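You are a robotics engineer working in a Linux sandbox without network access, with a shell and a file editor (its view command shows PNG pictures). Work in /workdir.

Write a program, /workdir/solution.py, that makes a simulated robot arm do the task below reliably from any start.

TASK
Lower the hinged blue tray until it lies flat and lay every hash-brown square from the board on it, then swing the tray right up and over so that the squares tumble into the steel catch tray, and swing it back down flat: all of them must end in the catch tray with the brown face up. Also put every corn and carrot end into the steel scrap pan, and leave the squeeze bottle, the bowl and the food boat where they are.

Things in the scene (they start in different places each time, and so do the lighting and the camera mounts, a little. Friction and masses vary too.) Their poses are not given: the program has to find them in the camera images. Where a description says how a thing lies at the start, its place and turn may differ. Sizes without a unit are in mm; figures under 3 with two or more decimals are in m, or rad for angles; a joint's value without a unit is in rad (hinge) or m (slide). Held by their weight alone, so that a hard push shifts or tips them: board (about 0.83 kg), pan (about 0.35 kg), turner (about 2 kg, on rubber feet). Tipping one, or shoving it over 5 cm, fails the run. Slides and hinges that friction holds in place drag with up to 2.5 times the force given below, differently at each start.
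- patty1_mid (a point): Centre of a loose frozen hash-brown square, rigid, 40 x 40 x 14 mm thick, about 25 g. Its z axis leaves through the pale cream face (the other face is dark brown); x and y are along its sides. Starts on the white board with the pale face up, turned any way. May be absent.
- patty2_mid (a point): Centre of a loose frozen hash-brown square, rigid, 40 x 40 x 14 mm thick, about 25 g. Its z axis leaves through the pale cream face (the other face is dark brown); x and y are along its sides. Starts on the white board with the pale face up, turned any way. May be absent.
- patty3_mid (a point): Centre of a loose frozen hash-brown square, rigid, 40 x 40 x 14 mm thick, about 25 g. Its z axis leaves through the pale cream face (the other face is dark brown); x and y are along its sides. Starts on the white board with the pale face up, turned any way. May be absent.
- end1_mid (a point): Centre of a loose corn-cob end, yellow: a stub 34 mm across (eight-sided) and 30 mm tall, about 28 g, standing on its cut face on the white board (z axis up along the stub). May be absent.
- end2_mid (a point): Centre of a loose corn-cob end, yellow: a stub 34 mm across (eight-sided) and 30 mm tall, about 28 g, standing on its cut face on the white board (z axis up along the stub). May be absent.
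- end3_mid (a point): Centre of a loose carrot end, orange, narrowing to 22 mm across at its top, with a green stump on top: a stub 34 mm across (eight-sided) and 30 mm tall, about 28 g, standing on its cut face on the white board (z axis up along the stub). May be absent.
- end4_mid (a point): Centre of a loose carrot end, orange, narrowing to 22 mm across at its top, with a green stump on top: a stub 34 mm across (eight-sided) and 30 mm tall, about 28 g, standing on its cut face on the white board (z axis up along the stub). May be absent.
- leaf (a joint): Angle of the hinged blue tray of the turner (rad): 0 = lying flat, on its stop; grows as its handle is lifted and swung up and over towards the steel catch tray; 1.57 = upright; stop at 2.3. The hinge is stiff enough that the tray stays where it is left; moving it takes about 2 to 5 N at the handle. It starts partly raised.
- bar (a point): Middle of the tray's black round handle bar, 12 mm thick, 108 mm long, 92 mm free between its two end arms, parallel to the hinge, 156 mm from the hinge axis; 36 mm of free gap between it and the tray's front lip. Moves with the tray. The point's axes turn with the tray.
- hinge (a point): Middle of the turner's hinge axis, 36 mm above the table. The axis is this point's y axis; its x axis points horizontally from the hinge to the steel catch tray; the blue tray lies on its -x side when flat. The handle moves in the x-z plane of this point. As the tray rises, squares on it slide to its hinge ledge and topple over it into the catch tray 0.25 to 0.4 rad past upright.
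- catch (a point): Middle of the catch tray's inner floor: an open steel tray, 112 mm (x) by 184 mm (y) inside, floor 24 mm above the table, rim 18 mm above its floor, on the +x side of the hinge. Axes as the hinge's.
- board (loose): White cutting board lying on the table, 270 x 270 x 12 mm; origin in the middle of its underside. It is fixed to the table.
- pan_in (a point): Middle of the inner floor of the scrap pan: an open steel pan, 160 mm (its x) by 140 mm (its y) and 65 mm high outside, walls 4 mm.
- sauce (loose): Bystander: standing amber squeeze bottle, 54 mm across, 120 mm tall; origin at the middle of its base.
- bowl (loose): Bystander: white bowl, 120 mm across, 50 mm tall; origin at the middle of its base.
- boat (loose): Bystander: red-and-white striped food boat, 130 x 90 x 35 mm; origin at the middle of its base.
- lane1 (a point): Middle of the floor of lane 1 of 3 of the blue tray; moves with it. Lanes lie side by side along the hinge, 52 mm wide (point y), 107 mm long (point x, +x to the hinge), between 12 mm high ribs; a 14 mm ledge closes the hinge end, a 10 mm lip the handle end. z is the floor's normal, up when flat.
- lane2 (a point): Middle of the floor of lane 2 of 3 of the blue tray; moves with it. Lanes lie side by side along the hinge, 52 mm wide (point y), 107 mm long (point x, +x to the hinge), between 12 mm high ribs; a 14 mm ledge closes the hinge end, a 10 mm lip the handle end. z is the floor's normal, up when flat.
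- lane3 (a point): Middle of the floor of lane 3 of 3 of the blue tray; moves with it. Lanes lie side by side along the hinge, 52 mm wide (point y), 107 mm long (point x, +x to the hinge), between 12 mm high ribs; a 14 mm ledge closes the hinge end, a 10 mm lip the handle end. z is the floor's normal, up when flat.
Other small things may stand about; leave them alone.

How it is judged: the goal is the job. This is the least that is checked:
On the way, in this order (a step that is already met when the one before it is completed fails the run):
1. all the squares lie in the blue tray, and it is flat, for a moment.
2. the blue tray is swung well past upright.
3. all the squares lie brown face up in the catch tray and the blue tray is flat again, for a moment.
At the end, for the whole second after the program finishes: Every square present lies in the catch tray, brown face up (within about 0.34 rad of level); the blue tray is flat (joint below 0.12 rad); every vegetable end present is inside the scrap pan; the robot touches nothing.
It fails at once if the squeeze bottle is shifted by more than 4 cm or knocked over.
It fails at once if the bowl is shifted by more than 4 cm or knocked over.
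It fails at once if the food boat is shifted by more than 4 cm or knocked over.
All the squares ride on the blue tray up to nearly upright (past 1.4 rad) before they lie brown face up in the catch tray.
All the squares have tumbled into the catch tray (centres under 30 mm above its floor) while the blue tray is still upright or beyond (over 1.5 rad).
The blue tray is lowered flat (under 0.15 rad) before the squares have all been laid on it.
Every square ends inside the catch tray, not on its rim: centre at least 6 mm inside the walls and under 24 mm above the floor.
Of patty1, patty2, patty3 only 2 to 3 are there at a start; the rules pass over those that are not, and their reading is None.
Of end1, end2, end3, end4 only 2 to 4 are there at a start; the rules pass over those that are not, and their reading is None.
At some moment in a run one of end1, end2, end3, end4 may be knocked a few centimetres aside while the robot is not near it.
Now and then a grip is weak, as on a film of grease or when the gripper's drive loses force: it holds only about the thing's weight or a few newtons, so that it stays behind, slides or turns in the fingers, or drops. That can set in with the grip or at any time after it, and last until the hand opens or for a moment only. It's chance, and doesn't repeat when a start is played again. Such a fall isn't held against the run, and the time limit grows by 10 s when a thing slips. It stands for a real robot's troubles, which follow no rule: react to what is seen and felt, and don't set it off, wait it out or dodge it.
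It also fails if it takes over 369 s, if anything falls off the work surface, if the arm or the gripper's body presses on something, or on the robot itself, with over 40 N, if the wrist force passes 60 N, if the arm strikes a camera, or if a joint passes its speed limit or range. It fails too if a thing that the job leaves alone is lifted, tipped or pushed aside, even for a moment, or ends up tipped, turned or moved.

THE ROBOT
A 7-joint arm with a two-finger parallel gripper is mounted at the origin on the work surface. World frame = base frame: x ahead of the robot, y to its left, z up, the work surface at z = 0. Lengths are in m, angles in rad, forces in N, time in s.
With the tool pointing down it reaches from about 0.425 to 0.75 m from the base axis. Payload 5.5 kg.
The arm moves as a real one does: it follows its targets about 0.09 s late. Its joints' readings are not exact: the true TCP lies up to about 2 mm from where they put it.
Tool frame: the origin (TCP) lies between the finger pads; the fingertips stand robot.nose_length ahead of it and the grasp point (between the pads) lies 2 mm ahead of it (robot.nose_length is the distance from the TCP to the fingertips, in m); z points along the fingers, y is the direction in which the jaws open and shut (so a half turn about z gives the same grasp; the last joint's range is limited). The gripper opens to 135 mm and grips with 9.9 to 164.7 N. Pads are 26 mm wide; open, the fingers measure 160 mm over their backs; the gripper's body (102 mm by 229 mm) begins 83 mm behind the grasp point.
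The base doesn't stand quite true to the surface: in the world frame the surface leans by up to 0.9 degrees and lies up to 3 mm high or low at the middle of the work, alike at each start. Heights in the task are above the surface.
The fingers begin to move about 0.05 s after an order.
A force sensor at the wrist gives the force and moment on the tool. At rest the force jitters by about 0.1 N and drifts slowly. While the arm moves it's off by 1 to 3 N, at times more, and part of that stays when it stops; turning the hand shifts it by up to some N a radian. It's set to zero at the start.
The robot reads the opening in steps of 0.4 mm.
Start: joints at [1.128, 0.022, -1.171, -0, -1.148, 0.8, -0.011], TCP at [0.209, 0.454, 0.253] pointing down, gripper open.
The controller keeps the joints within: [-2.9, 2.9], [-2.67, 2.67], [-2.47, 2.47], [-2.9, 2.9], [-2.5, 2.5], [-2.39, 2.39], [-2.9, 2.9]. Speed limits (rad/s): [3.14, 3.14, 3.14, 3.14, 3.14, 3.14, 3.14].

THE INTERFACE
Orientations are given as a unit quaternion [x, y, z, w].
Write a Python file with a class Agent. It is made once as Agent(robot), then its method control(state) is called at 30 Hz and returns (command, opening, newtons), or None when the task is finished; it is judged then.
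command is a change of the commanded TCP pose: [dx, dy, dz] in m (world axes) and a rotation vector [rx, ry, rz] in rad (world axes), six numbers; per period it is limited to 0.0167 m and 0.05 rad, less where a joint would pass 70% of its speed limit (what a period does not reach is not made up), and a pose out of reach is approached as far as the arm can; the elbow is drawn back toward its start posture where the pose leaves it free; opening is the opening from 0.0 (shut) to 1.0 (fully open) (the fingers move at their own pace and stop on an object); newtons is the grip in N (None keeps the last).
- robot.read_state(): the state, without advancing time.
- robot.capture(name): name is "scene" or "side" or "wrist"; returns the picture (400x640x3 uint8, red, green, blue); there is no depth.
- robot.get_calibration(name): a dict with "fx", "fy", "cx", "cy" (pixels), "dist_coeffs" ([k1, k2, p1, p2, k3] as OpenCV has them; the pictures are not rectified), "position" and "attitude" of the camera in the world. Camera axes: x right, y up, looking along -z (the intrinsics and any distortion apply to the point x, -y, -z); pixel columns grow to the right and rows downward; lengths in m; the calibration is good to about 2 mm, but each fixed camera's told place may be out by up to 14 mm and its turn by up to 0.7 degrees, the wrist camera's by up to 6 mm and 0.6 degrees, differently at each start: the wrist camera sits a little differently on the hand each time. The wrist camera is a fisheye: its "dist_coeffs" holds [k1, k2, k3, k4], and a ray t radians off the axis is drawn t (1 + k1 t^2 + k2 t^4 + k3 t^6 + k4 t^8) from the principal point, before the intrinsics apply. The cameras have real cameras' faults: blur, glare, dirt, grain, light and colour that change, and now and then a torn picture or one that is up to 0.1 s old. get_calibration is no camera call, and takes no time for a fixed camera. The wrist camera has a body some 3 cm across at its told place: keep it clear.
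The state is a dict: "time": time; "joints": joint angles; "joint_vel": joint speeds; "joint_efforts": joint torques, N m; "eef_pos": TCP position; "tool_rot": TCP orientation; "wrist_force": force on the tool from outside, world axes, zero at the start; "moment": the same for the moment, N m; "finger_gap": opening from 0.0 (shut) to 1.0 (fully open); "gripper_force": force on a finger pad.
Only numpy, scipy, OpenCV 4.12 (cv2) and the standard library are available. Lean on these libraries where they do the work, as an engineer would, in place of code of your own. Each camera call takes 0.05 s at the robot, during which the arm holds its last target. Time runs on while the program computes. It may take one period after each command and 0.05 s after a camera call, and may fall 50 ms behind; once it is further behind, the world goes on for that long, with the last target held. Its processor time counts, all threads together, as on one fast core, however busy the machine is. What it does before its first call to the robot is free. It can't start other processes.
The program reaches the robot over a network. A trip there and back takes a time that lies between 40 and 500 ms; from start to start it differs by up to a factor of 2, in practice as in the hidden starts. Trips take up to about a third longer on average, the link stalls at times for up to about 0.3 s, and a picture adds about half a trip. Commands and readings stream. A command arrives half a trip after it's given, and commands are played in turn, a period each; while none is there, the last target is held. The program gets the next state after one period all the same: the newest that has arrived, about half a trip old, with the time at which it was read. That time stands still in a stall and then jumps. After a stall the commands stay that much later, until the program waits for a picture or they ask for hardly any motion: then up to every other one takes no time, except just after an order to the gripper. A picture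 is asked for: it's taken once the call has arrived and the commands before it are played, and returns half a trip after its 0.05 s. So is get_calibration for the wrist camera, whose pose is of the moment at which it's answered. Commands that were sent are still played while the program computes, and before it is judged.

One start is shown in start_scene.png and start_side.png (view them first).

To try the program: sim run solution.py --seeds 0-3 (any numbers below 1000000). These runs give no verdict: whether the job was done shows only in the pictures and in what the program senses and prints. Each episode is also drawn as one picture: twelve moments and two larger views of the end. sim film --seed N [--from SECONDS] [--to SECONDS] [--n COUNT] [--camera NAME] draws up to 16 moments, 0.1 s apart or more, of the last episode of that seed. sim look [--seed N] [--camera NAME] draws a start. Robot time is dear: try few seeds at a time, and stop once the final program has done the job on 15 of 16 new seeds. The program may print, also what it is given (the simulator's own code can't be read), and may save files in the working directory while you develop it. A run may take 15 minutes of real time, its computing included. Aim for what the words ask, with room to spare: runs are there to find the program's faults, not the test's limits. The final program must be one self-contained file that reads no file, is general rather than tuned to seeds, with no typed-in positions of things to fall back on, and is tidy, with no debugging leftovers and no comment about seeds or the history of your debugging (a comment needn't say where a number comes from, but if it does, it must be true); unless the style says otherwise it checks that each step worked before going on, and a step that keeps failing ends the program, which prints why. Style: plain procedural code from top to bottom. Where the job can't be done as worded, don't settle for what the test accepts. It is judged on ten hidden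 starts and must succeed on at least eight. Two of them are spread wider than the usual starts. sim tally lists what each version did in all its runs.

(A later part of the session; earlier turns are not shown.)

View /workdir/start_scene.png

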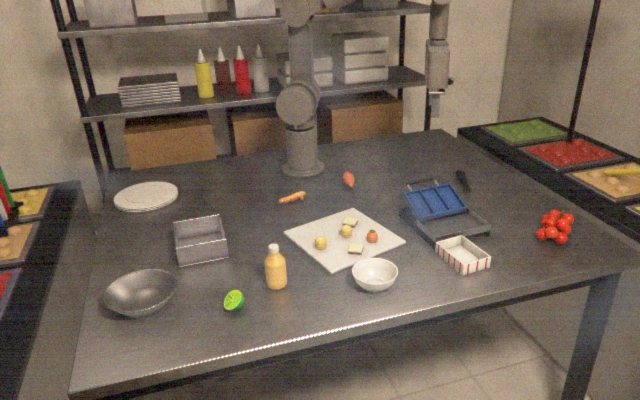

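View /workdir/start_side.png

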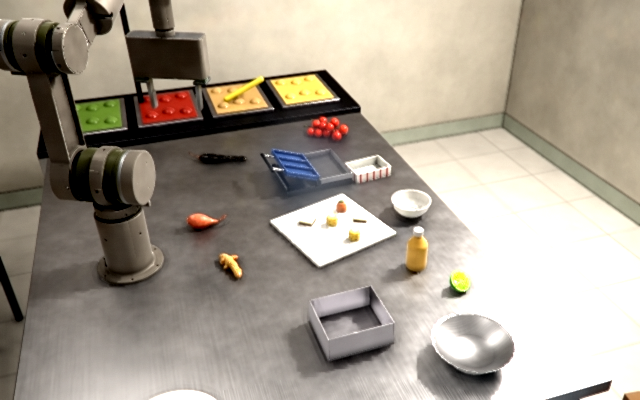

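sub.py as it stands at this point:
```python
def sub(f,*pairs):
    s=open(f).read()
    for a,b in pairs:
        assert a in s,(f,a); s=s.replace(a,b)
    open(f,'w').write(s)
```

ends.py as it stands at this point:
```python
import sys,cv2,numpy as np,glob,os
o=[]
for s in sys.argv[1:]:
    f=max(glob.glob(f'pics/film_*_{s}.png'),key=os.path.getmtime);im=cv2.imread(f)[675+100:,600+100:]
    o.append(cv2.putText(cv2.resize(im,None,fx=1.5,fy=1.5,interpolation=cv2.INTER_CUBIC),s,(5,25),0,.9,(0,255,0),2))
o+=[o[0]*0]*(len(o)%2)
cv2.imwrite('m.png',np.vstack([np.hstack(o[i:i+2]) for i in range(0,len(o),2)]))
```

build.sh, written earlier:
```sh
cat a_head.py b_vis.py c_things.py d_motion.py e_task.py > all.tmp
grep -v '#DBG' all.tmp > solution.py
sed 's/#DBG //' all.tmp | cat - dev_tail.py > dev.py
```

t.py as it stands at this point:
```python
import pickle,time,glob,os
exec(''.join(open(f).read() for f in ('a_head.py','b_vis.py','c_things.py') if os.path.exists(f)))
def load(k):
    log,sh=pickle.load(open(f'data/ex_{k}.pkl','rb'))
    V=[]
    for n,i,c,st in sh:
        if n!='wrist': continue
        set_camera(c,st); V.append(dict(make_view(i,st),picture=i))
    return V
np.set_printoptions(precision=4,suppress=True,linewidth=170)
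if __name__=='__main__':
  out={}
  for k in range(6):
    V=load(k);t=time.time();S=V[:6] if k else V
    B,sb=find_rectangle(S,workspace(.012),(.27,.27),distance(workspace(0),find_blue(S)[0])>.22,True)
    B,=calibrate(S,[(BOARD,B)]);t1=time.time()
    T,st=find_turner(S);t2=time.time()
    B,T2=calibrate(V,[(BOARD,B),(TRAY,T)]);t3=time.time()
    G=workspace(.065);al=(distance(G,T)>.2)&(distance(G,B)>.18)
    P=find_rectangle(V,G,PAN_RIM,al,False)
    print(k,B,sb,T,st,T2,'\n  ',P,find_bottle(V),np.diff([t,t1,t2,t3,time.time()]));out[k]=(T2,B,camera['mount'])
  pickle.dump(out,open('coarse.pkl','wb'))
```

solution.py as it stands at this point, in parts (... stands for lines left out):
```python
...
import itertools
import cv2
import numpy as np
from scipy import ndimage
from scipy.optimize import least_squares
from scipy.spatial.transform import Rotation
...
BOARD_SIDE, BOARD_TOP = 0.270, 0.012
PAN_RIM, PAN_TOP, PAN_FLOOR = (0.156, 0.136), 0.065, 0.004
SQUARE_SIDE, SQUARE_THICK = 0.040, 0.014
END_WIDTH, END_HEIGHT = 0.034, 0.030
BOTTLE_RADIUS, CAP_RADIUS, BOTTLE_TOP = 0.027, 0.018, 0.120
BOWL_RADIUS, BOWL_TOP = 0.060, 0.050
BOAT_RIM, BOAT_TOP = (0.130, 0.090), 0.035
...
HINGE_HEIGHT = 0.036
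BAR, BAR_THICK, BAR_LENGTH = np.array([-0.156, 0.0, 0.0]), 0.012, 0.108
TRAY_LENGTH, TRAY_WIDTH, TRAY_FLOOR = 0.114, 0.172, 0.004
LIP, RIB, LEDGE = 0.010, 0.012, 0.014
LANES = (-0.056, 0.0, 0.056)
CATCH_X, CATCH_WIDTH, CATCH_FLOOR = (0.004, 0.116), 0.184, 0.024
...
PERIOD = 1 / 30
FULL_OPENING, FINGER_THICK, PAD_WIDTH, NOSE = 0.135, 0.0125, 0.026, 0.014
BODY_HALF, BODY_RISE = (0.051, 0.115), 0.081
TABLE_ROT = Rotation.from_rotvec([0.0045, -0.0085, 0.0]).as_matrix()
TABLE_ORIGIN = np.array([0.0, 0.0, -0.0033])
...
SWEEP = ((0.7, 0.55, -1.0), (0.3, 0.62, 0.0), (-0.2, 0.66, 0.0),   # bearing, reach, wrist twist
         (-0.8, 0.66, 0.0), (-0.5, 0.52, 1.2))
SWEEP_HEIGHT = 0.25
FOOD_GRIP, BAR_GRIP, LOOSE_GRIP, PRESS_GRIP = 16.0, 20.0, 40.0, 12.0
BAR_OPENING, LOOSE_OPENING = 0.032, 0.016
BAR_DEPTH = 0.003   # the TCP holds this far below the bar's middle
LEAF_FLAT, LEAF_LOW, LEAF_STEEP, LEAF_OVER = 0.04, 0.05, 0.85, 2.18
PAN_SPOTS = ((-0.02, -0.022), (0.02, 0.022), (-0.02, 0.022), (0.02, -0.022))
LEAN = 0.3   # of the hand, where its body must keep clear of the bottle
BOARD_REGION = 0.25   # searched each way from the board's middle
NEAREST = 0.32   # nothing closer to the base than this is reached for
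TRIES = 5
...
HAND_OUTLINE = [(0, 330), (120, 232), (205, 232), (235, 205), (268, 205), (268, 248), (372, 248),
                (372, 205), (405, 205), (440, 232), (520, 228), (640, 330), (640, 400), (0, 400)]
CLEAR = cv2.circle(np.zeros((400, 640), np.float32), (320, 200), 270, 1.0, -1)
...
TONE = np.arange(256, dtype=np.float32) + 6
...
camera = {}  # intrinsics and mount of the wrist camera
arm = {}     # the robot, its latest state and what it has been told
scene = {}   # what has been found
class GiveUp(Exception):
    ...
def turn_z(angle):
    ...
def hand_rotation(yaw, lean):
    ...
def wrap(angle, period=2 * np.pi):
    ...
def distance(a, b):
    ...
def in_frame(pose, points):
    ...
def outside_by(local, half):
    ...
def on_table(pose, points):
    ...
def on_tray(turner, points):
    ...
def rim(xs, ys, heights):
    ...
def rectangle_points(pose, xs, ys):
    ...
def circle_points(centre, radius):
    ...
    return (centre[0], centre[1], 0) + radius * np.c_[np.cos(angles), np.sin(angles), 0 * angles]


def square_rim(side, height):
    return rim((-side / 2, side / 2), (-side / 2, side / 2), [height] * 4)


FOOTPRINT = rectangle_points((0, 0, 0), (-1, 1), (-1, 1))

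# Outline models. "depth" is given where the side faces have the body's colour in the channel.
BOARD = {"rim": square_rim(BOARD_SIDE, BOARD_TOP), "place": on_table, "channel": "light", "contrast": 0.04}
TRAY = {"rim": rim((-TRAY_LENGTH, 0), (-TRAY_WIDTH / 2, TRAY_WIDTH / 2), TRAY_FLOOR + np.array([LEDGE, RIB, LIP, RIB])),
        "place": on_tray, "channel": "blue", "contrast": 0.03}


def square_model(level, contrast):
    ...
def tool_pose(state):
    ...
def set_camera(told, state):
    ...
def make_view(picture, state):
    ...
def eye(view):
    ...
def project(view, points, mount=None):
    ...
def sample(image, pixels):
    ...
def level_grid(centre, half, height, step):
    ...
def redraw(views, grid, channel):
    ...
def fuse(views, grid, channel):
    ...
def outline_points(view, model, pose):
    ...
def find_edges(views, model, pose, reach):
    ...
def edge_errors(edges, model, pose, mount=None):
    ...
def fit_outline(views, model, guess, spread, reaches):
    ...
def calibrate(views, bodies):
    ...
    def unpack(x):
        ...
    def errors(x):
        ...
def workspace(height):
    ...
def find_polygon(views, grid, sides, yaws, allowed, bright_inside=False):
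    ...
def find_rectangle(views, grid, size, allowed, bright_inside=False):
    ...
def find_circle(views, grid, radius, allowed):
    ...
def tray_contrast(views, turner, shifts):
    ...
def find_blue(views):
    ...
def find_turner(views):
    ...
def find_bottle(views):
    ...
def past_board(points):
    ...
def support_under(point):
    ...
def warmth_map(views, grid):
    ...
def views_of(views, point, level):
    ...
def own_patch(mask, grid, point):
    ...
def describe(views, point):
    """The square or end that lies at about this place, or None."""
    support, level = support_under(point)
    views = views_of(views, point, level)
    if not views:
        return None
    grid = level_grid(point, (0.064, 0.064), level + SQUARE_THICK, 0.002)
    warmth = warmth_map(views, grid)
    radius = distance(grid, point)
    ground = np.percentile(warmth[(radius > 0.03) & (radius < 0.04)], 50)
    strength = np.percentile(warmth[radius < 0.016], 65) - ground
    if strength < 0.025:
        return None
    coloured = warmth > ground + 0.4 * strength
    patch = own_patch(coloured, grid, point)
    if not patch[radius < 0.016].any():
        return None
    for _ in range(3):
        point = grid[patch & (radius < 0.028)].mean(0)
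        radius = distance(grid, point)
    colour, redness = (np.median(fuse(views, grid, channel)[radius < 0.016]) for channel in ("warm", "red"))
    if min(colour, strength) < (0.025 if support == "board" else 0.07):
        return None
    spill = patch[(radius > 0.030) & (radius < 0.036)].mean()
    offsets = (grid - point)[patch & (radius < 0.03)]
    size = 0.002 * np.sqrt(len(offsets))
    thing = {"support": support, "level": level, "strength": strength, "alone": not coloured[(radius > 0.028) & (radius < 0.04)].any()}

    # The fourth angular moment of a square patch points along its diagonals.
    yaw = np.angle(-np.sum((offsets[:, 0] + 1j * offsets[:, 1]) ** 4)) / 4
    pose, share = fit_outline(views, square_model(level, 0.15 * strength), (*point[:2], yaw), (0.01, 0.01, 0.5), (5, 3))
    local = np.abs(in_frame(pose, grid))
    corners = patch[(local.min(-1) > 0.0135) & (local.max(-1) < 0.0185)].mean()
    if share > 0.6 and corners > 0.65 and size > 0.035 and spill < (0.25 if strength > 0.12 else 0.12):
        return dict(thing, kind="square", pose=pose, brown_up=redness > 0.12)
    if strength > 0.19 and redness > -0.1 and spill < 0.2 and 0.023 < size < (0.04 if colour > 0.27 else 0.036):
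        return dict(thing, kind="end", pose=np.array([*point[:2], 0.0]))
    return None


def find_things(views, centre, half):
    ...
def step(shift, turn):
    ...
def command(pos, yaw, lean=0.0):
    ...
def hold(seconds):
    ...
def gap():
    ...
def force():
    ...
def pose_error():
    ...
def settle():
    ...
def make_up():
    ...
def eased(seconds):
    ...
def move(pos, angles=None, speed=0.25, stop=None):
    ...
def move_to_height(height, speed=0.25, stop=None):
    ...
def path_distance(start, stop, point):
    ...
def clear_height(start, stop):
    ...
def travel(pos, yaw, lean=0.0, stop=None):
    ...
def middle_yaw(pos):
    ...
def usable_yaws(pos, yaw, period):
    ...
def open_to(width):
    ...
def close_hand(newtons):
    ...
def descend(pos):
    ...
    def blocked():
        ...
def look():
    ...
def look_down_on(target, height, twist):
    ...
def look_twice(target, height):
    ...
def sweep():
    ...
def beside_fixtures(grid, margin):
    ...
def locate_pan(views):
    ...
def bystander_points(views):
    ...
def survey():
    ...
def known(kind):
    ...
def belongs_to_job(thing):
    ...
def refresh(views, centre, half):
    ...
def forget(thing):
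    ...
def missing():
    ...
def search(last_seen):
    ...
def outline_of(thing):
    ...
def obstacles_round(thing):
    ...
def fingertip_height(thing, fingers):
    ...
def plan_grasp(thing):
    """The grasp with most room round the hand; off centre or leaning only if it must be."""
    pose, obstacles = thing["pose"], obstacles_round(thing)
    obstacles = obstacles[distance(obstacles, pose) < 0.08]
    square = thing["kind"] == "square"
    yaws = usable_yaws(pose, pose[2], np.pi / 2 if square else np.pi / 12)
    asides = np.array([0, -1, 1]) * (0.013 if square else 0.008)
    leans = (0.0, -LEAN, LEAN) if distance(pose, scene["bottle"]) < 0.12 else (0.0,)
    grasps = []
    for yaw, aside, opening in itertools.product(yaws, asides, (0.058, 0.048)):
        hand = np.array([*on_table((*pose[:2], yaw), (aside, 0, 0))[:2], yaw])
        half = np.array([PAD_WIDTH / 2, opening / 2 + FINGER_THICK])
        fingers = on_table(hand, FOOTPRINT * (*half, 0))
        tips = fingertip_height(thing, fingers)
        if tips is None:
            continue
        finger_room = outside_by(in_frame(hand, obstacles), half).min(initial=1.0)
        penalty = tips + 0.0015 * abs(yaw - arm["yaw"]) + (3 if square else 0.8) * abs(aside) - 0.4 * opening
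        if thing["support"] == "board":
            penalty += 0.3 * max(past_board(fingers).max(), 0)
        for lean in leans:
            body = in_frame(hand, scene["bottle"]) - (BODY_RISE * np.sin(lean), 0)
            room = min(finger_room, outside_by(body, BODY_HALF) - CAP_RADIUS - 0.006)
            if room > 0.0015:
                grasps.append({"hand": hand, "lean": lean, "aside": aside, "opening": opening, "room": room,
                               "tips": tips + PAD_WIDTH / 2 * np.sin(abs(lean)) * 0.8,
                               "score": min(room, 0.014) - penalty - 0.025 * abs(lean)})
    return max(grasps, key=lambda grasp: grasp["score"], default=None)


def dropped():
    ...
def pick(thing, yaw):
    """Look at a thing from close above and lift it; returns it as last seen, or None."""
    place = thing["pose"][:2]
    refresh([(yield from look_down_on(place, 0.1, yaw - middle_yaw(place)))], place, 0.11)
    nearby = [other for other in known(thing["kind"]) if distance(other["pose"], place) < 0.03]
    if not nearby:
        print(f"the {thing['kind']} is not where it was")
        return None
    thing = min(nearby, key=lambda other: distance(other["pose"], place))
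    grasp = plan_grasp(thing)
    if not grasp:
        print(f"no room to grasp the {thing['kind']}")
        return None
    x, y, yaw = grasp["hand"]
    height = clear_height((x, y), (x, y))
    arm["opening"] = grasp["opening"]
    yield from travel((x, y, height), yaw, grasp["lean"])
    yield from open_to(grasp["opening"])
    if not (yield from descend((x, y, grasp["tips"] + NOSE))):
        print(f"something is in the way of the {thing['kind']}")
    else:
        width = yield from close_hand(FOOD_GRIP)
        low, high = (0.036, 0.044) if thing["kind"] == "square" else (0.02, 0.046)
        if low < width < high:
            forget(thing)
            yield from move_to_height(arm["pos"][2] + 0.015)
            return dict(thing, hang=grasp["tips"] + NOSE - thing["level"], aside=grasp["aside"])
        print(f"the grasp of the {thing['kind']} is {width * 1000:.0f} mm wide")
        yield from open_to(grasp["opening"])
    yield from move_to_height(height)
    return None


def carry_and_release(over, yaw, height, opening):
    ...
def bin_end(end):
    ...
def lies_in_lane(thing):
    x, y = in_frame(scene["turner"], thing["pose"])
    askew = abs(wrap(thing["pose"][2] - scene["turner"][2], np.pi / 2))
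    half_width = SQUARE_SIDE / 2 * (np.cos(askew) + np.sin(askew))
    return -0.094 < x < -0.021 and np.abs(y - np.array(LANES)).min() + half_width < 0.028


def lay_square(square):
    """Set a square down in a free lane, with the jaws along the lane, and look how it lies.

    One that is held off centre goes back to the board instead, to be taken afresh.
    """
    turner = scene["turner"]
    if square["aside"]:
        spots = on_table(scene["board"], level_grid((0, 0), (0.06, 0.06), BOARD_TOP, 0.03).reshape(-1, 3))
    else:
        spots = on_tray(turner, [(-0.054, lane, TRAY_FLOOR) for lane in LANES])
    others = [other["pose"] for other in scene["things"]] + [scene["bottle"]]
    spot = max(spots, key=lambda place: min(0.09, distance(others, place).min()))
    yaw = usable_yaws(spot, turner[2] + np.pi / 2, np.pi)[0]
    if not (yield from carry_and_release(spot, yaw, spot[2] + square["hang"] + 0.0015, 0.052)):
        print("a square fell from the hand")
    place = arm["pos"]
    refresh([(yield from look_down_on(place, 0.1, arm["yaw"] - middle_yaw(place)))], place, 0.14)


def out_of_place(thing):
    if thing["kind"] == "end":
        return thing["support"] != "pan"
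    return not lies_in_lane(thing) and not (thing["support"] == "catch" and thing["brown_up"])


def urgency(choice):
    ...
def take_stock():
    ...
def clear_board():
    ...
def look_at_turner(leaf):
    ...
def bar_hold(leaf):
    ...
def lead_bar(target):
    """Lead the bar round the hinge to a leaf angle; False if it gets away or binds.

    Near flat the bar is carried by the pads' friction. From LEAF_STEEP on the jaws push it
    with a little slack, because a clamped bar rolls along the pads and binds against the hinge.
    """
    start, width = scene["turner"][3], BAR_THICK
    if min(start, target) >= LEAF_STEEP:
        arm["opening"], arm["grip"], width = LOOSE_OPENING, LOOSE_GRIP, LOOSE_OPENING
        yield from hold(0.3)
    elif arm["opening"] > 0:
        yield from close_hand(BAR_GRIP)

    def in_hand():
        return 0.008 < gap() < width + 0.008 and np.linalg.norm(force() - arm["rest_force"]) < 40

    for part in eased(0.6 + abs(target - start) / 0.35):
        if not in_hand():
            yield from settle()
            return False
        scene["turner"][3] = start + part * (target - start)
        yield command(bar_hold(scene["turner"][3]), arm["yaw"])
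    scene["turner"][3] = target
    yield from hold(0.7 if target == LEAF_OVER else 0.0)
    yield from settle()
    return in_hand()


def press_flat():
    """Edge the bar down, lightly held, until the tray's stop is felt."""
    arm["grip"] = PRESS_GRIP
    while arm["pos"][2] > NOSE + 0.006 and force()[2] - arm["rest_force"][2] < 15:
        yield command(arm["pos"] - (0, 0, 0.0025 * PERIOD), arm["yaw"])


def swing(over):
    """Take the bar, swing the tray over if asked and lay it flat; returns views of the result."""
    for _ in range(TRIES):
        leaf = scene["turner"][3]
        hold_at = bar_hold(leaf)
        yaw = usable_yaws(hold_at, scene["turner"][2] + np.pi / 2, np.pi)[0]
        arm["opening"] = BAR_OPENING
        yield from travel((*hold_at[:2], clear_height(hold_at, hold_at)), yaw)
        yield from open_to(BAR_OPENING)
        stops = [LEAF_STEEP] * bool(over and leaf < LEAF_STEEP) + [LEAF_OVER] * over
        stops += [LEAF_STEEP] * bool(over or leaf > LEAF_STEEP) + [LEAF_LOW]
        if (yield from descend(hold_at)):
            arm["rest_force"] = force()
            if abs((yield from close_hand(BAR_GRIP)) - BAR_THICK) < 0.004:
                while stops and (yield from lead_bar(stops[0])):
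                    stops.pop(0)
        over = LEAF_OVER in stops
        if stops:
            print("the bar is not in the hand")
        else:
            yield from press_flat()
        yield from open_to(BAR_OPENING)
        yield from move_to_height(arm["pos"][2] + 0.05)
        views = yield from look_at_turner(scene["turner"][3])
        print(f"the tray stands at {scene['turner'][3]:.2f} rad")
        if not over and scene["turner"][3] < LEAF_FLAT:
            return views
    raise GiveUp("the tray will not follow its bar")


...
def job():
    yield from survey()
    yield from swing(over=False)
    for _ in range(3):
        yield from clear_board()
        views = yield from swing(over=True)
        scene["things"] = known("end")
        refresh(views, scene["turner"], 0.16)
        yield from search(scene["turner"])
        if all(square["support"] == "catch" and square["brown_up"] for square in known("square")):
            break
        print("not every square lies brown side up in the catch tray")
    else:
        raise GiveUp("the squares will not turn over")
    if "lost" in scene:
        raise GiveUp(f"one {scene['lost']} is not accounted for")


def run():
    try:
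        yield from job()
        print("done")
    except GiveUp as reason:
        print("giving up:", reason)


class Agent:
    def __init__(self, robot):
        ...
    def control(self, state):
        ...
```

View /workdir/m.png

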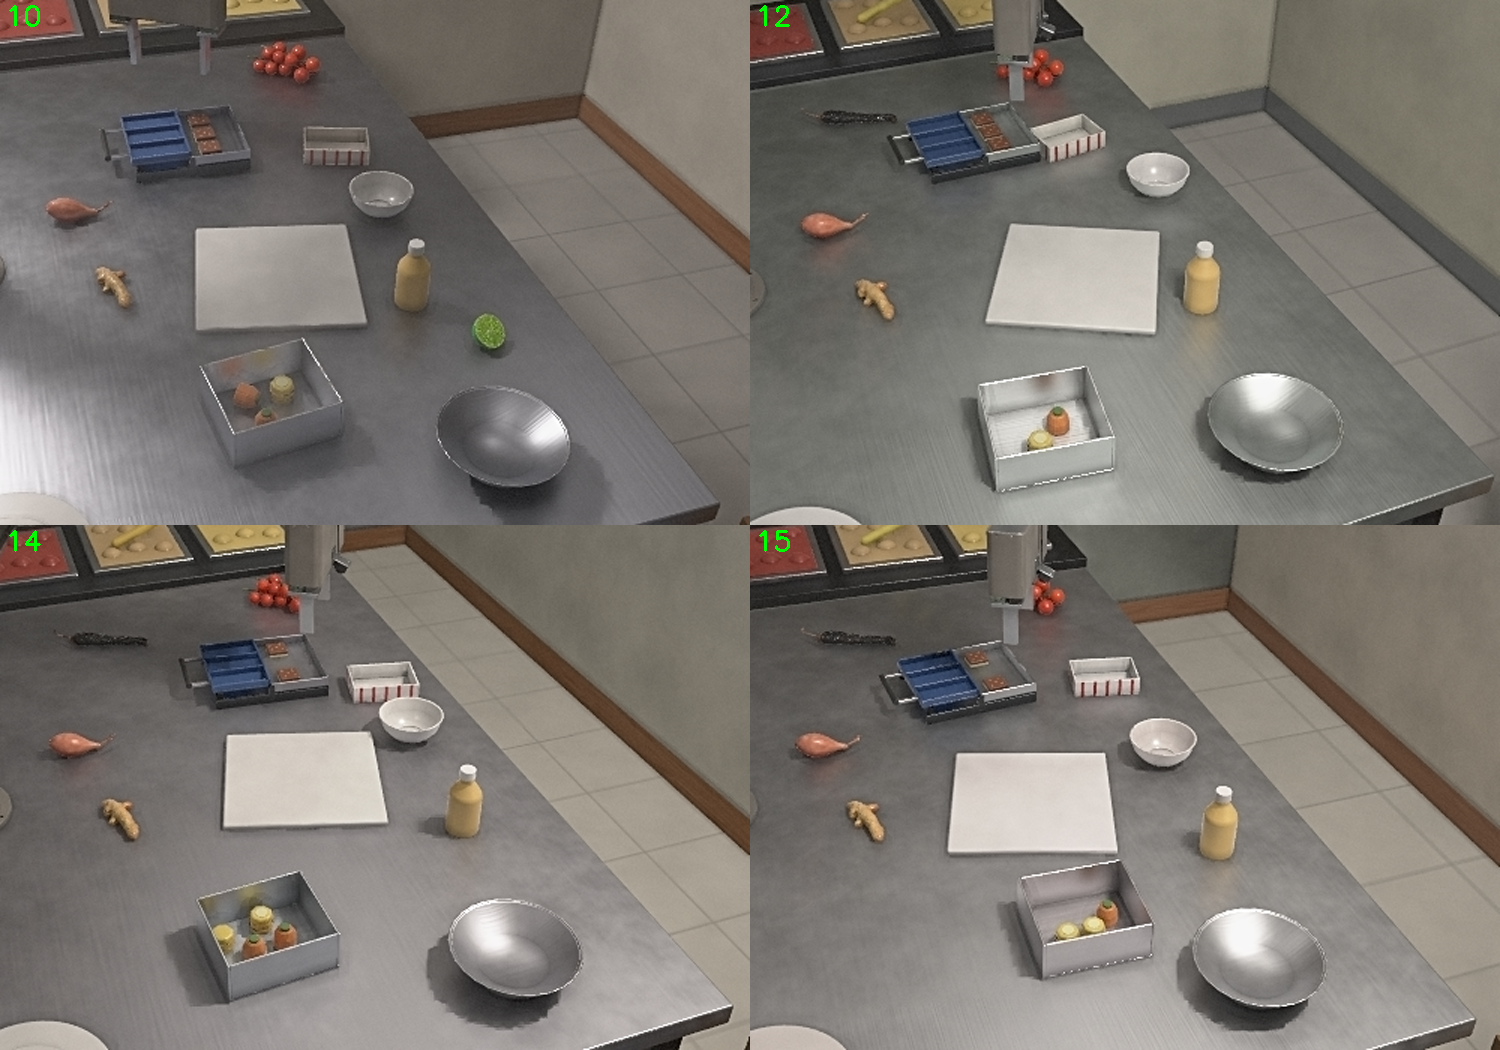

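```bash
cd /workdir; python3 - <<'E'
from sub import sub
sub('c_things.py',('''    if min(colour, strength) < (0.025 if support == "board" else 0.07):''','''    if min(colour, strength) < (0.025 if support == "board" else 0.07) or redness < -0.1:'''),('strength > 0.19 and redness > -0.1 and','strength > 0.19 and'))
sub('b_vis.py',('''# Outline models. "depth" is given where the side faces have the body's colour in the channel.''','''# Outline models. Only top edges are fitted, unless a model has a "depth" down to its bottom edges.'''),
('FOOTPRINT = rectangle_points','UNIT_OUTLINE = rectangle_points'))
sub('e_task.py',('FOOTPRINT *','UNIT_OUTLINE *'),('''    grasp = plan_grasp(thing)
    if not grasp:''','''    if not out_of_place(thing):
        return None
    grasp = plan_grasp(thing)
    if not grasp:'''),
('''not (thing["support"] == "catch" and thing["brown_up"])''','not lies_turned(thing)'),
('''square["support"] == "catch" and square["brown_up"] for''','lies_turned(square) for'),
('def lay_square','''def lies_turned(square):
    """Brown face up in the catch tray, and far enough from its walls to be lying on the floor."""
    x, y = in_frame(scene["turner"], square["pose"])
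    return square["brown_up"] and CATCH_X[0] + 0.014 < x < CATCH_X[1] - 0.014 and abs(y) < CATCH_WIDTH / 2 - 0.014


def lay_square'''),
('''        print("done")''','''        print(f"done: {len(known('square'))} squares turned, {len(known('end'))} ends in the pan")'''),
('''        stops = [LEAF_STEEP] * bool(over and leaf < LEAF_STEEP) + [LEAF_OVER] * over
        stops += [LEAF_STEEP] * bool(over or leaf > LEAF_STEEP) + [LEAF_LOW]
''','''        stops = swing_stops(leaf, over)
'''),('def swing(over)','''def swing_stops(leaf, over):
    """The leaf angles to go through from this one; the hold on the bar changes at LEAF_STEEP."""
    if over:
        stops = [LEAF_STEEP, LEAF_OVER, LEAF_STEEP, LEAF_LOW]
        return stops if leaf < LEAF_STEEP else stops[1:]
    return [LEAF_STEEP, LEAF_LOW] if leaf > LEAF_STEEP else [LEAF_LOW]


def swing(over)'''),
('''    yield from hold(0.7 if target == LEAF_OVER else 0.0)
''','''    if target == LEAF_OVER:
        yield from hold(0.7)  # time for the squares to tumble
'''))
E
sh build.sh; python3 -m pyflakes solution.py 2>/dev/null; grep -n "DBG\|seed" solution.py; wc -l solution.py; sim run solution.py --seeds 100-107; python3 ends.py 100 101 102 103 104 105 106 107
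```

View /workdir/m.png

```text
1197 solution.py
seed 100: ran (150.59 s, 0.97 s of it while the program computed)
  peaks (forces smoothed over 0.04 s; joint_speed as a share of its limit): {'wrist_N': 24.76, 'joint_speed': 0.57}
  printed:
    found {'square': 2, 'end': 2}
    the tray stands at 0.02 rad
    the tray stands at 0.01 rad
    done: 2 squares turned, 2 ends in the pan
seed 101: ran (185.32 s, 1.18 s of it while the program computed)
  peaks (forces smoothed over 0.04 s; joint_speed as a share of its limit): {'wrist_N': 21.13, 'joint_speed': 0.56}
  printed:
    found {'square': 3, 'end': 3}
    the tray stands at 0.01 rad
    the end is not where it was
    the tray stands at 0.01 rad
    done: 3 squares turned, 3 ends in the pan
seed 102: ran (165.75 s, 1.17 s of it while the program computed)
  peaks (forces smoothed over 0.04 s; joint_speed as a share of its limit): {'wrist_N': 21.91, 'joint_speed': 0.44}
  printed:
    found {'square': 2, 'end': 4}
    the tray stands at 0.01 rad
    the tray stands at 0.01 rad
    done: 2 squares turned, 4 ends in the pan
seed 103: ran (183.18 s, 1.23 s of it while the program computed)
  peaks (forces smoothed over 0.04 s; joint_speed as a share of its limit): {'wrist_N': 25.83, 'joint_speed': 0.48}
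  printed:
    found {'square': 3, 'end': 2}
    the tray stands at 0.02 rad
    an end fell from the hand
    the tray stands at 0.01 rad
    done: 3 squares turned, 2 ends in the pan
seed 104: ran (183.22 s, 1.33 s of it while the program computed)
  peaks (forces smoothed over 0.04 s; joint_speed as a share of its limit): {'wrist_N': 21.69, 'joint_speed': 0.54}
  printed:
    found {'square': 3, 'end': 3}
    the tray stands at 0.02 rad
    an end fell from the hand
    the tray stands at 0.00 rad
    done: 3 squares turned, 3 ends in the pan
seed 105: ran (141.22 s, 1.16 s of it while the program computed)
  peaks (forces smoothed over 0.04 s; joint_speed as a share of its limit): {'wrist_N': 22.61, 'joint_speed': 0.57}
  printed:
    found {'square': 2, 'end': 2}
    the tray stands at -0.02 rad
    the end is not where it was
    the tray stands at -0.02 rad
    done: 2 squares turned, 2 ends in the pan
seed 106: ran (201.73 s, 1.23 s of it while the program computed)
  peaks (forces smoothed over 0.04 s; joint_speed as a share of its limit): {'wrist_N': 28.14, 'joint_speed': 0.58}
  printed:
    found {'square': 2, 'end': 5}
    the tray stands at -0.01 rad
    one end is nowhere to be seen; going on without it
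    the tray stands at -0.01 rad
    giving up: one end is not accounted for
seed 107: ran (162.12 s, 1.15 s of it while the program computed)
  peaks (forces smoothed over 0.04 s; joint_speed as a share of its limit): {'wrist_N': 22.48, 'joint_speed': 0.45}
  printed:
    found {'square': 3, 'end': 3}
    the tray stands at 0.02 rad
    a square fell from the hand
    giving up: things are still lying about that could not be moved
seed 100 drawn, picture: /workdir/pics/film_32_100.png
seed 101 drawn, picture: /workdir/pics/film_32_101.png
seed 102 drawn, picture: /workdir/pics/film_32_102.png
seed 103 drawn, picture: /workdir/pics/film_32_103.png
seed 104 drawn, picture: /workdir/pics/film_32_104.png
seed 105 drawn, picture: /workdir/pics/film_32_105.png
seed 106 drawn, picture: /workdir/pics/film_32_106.png
seed 107 drawn, picture: /workdir/pics/film_32_107.png
8 run
```

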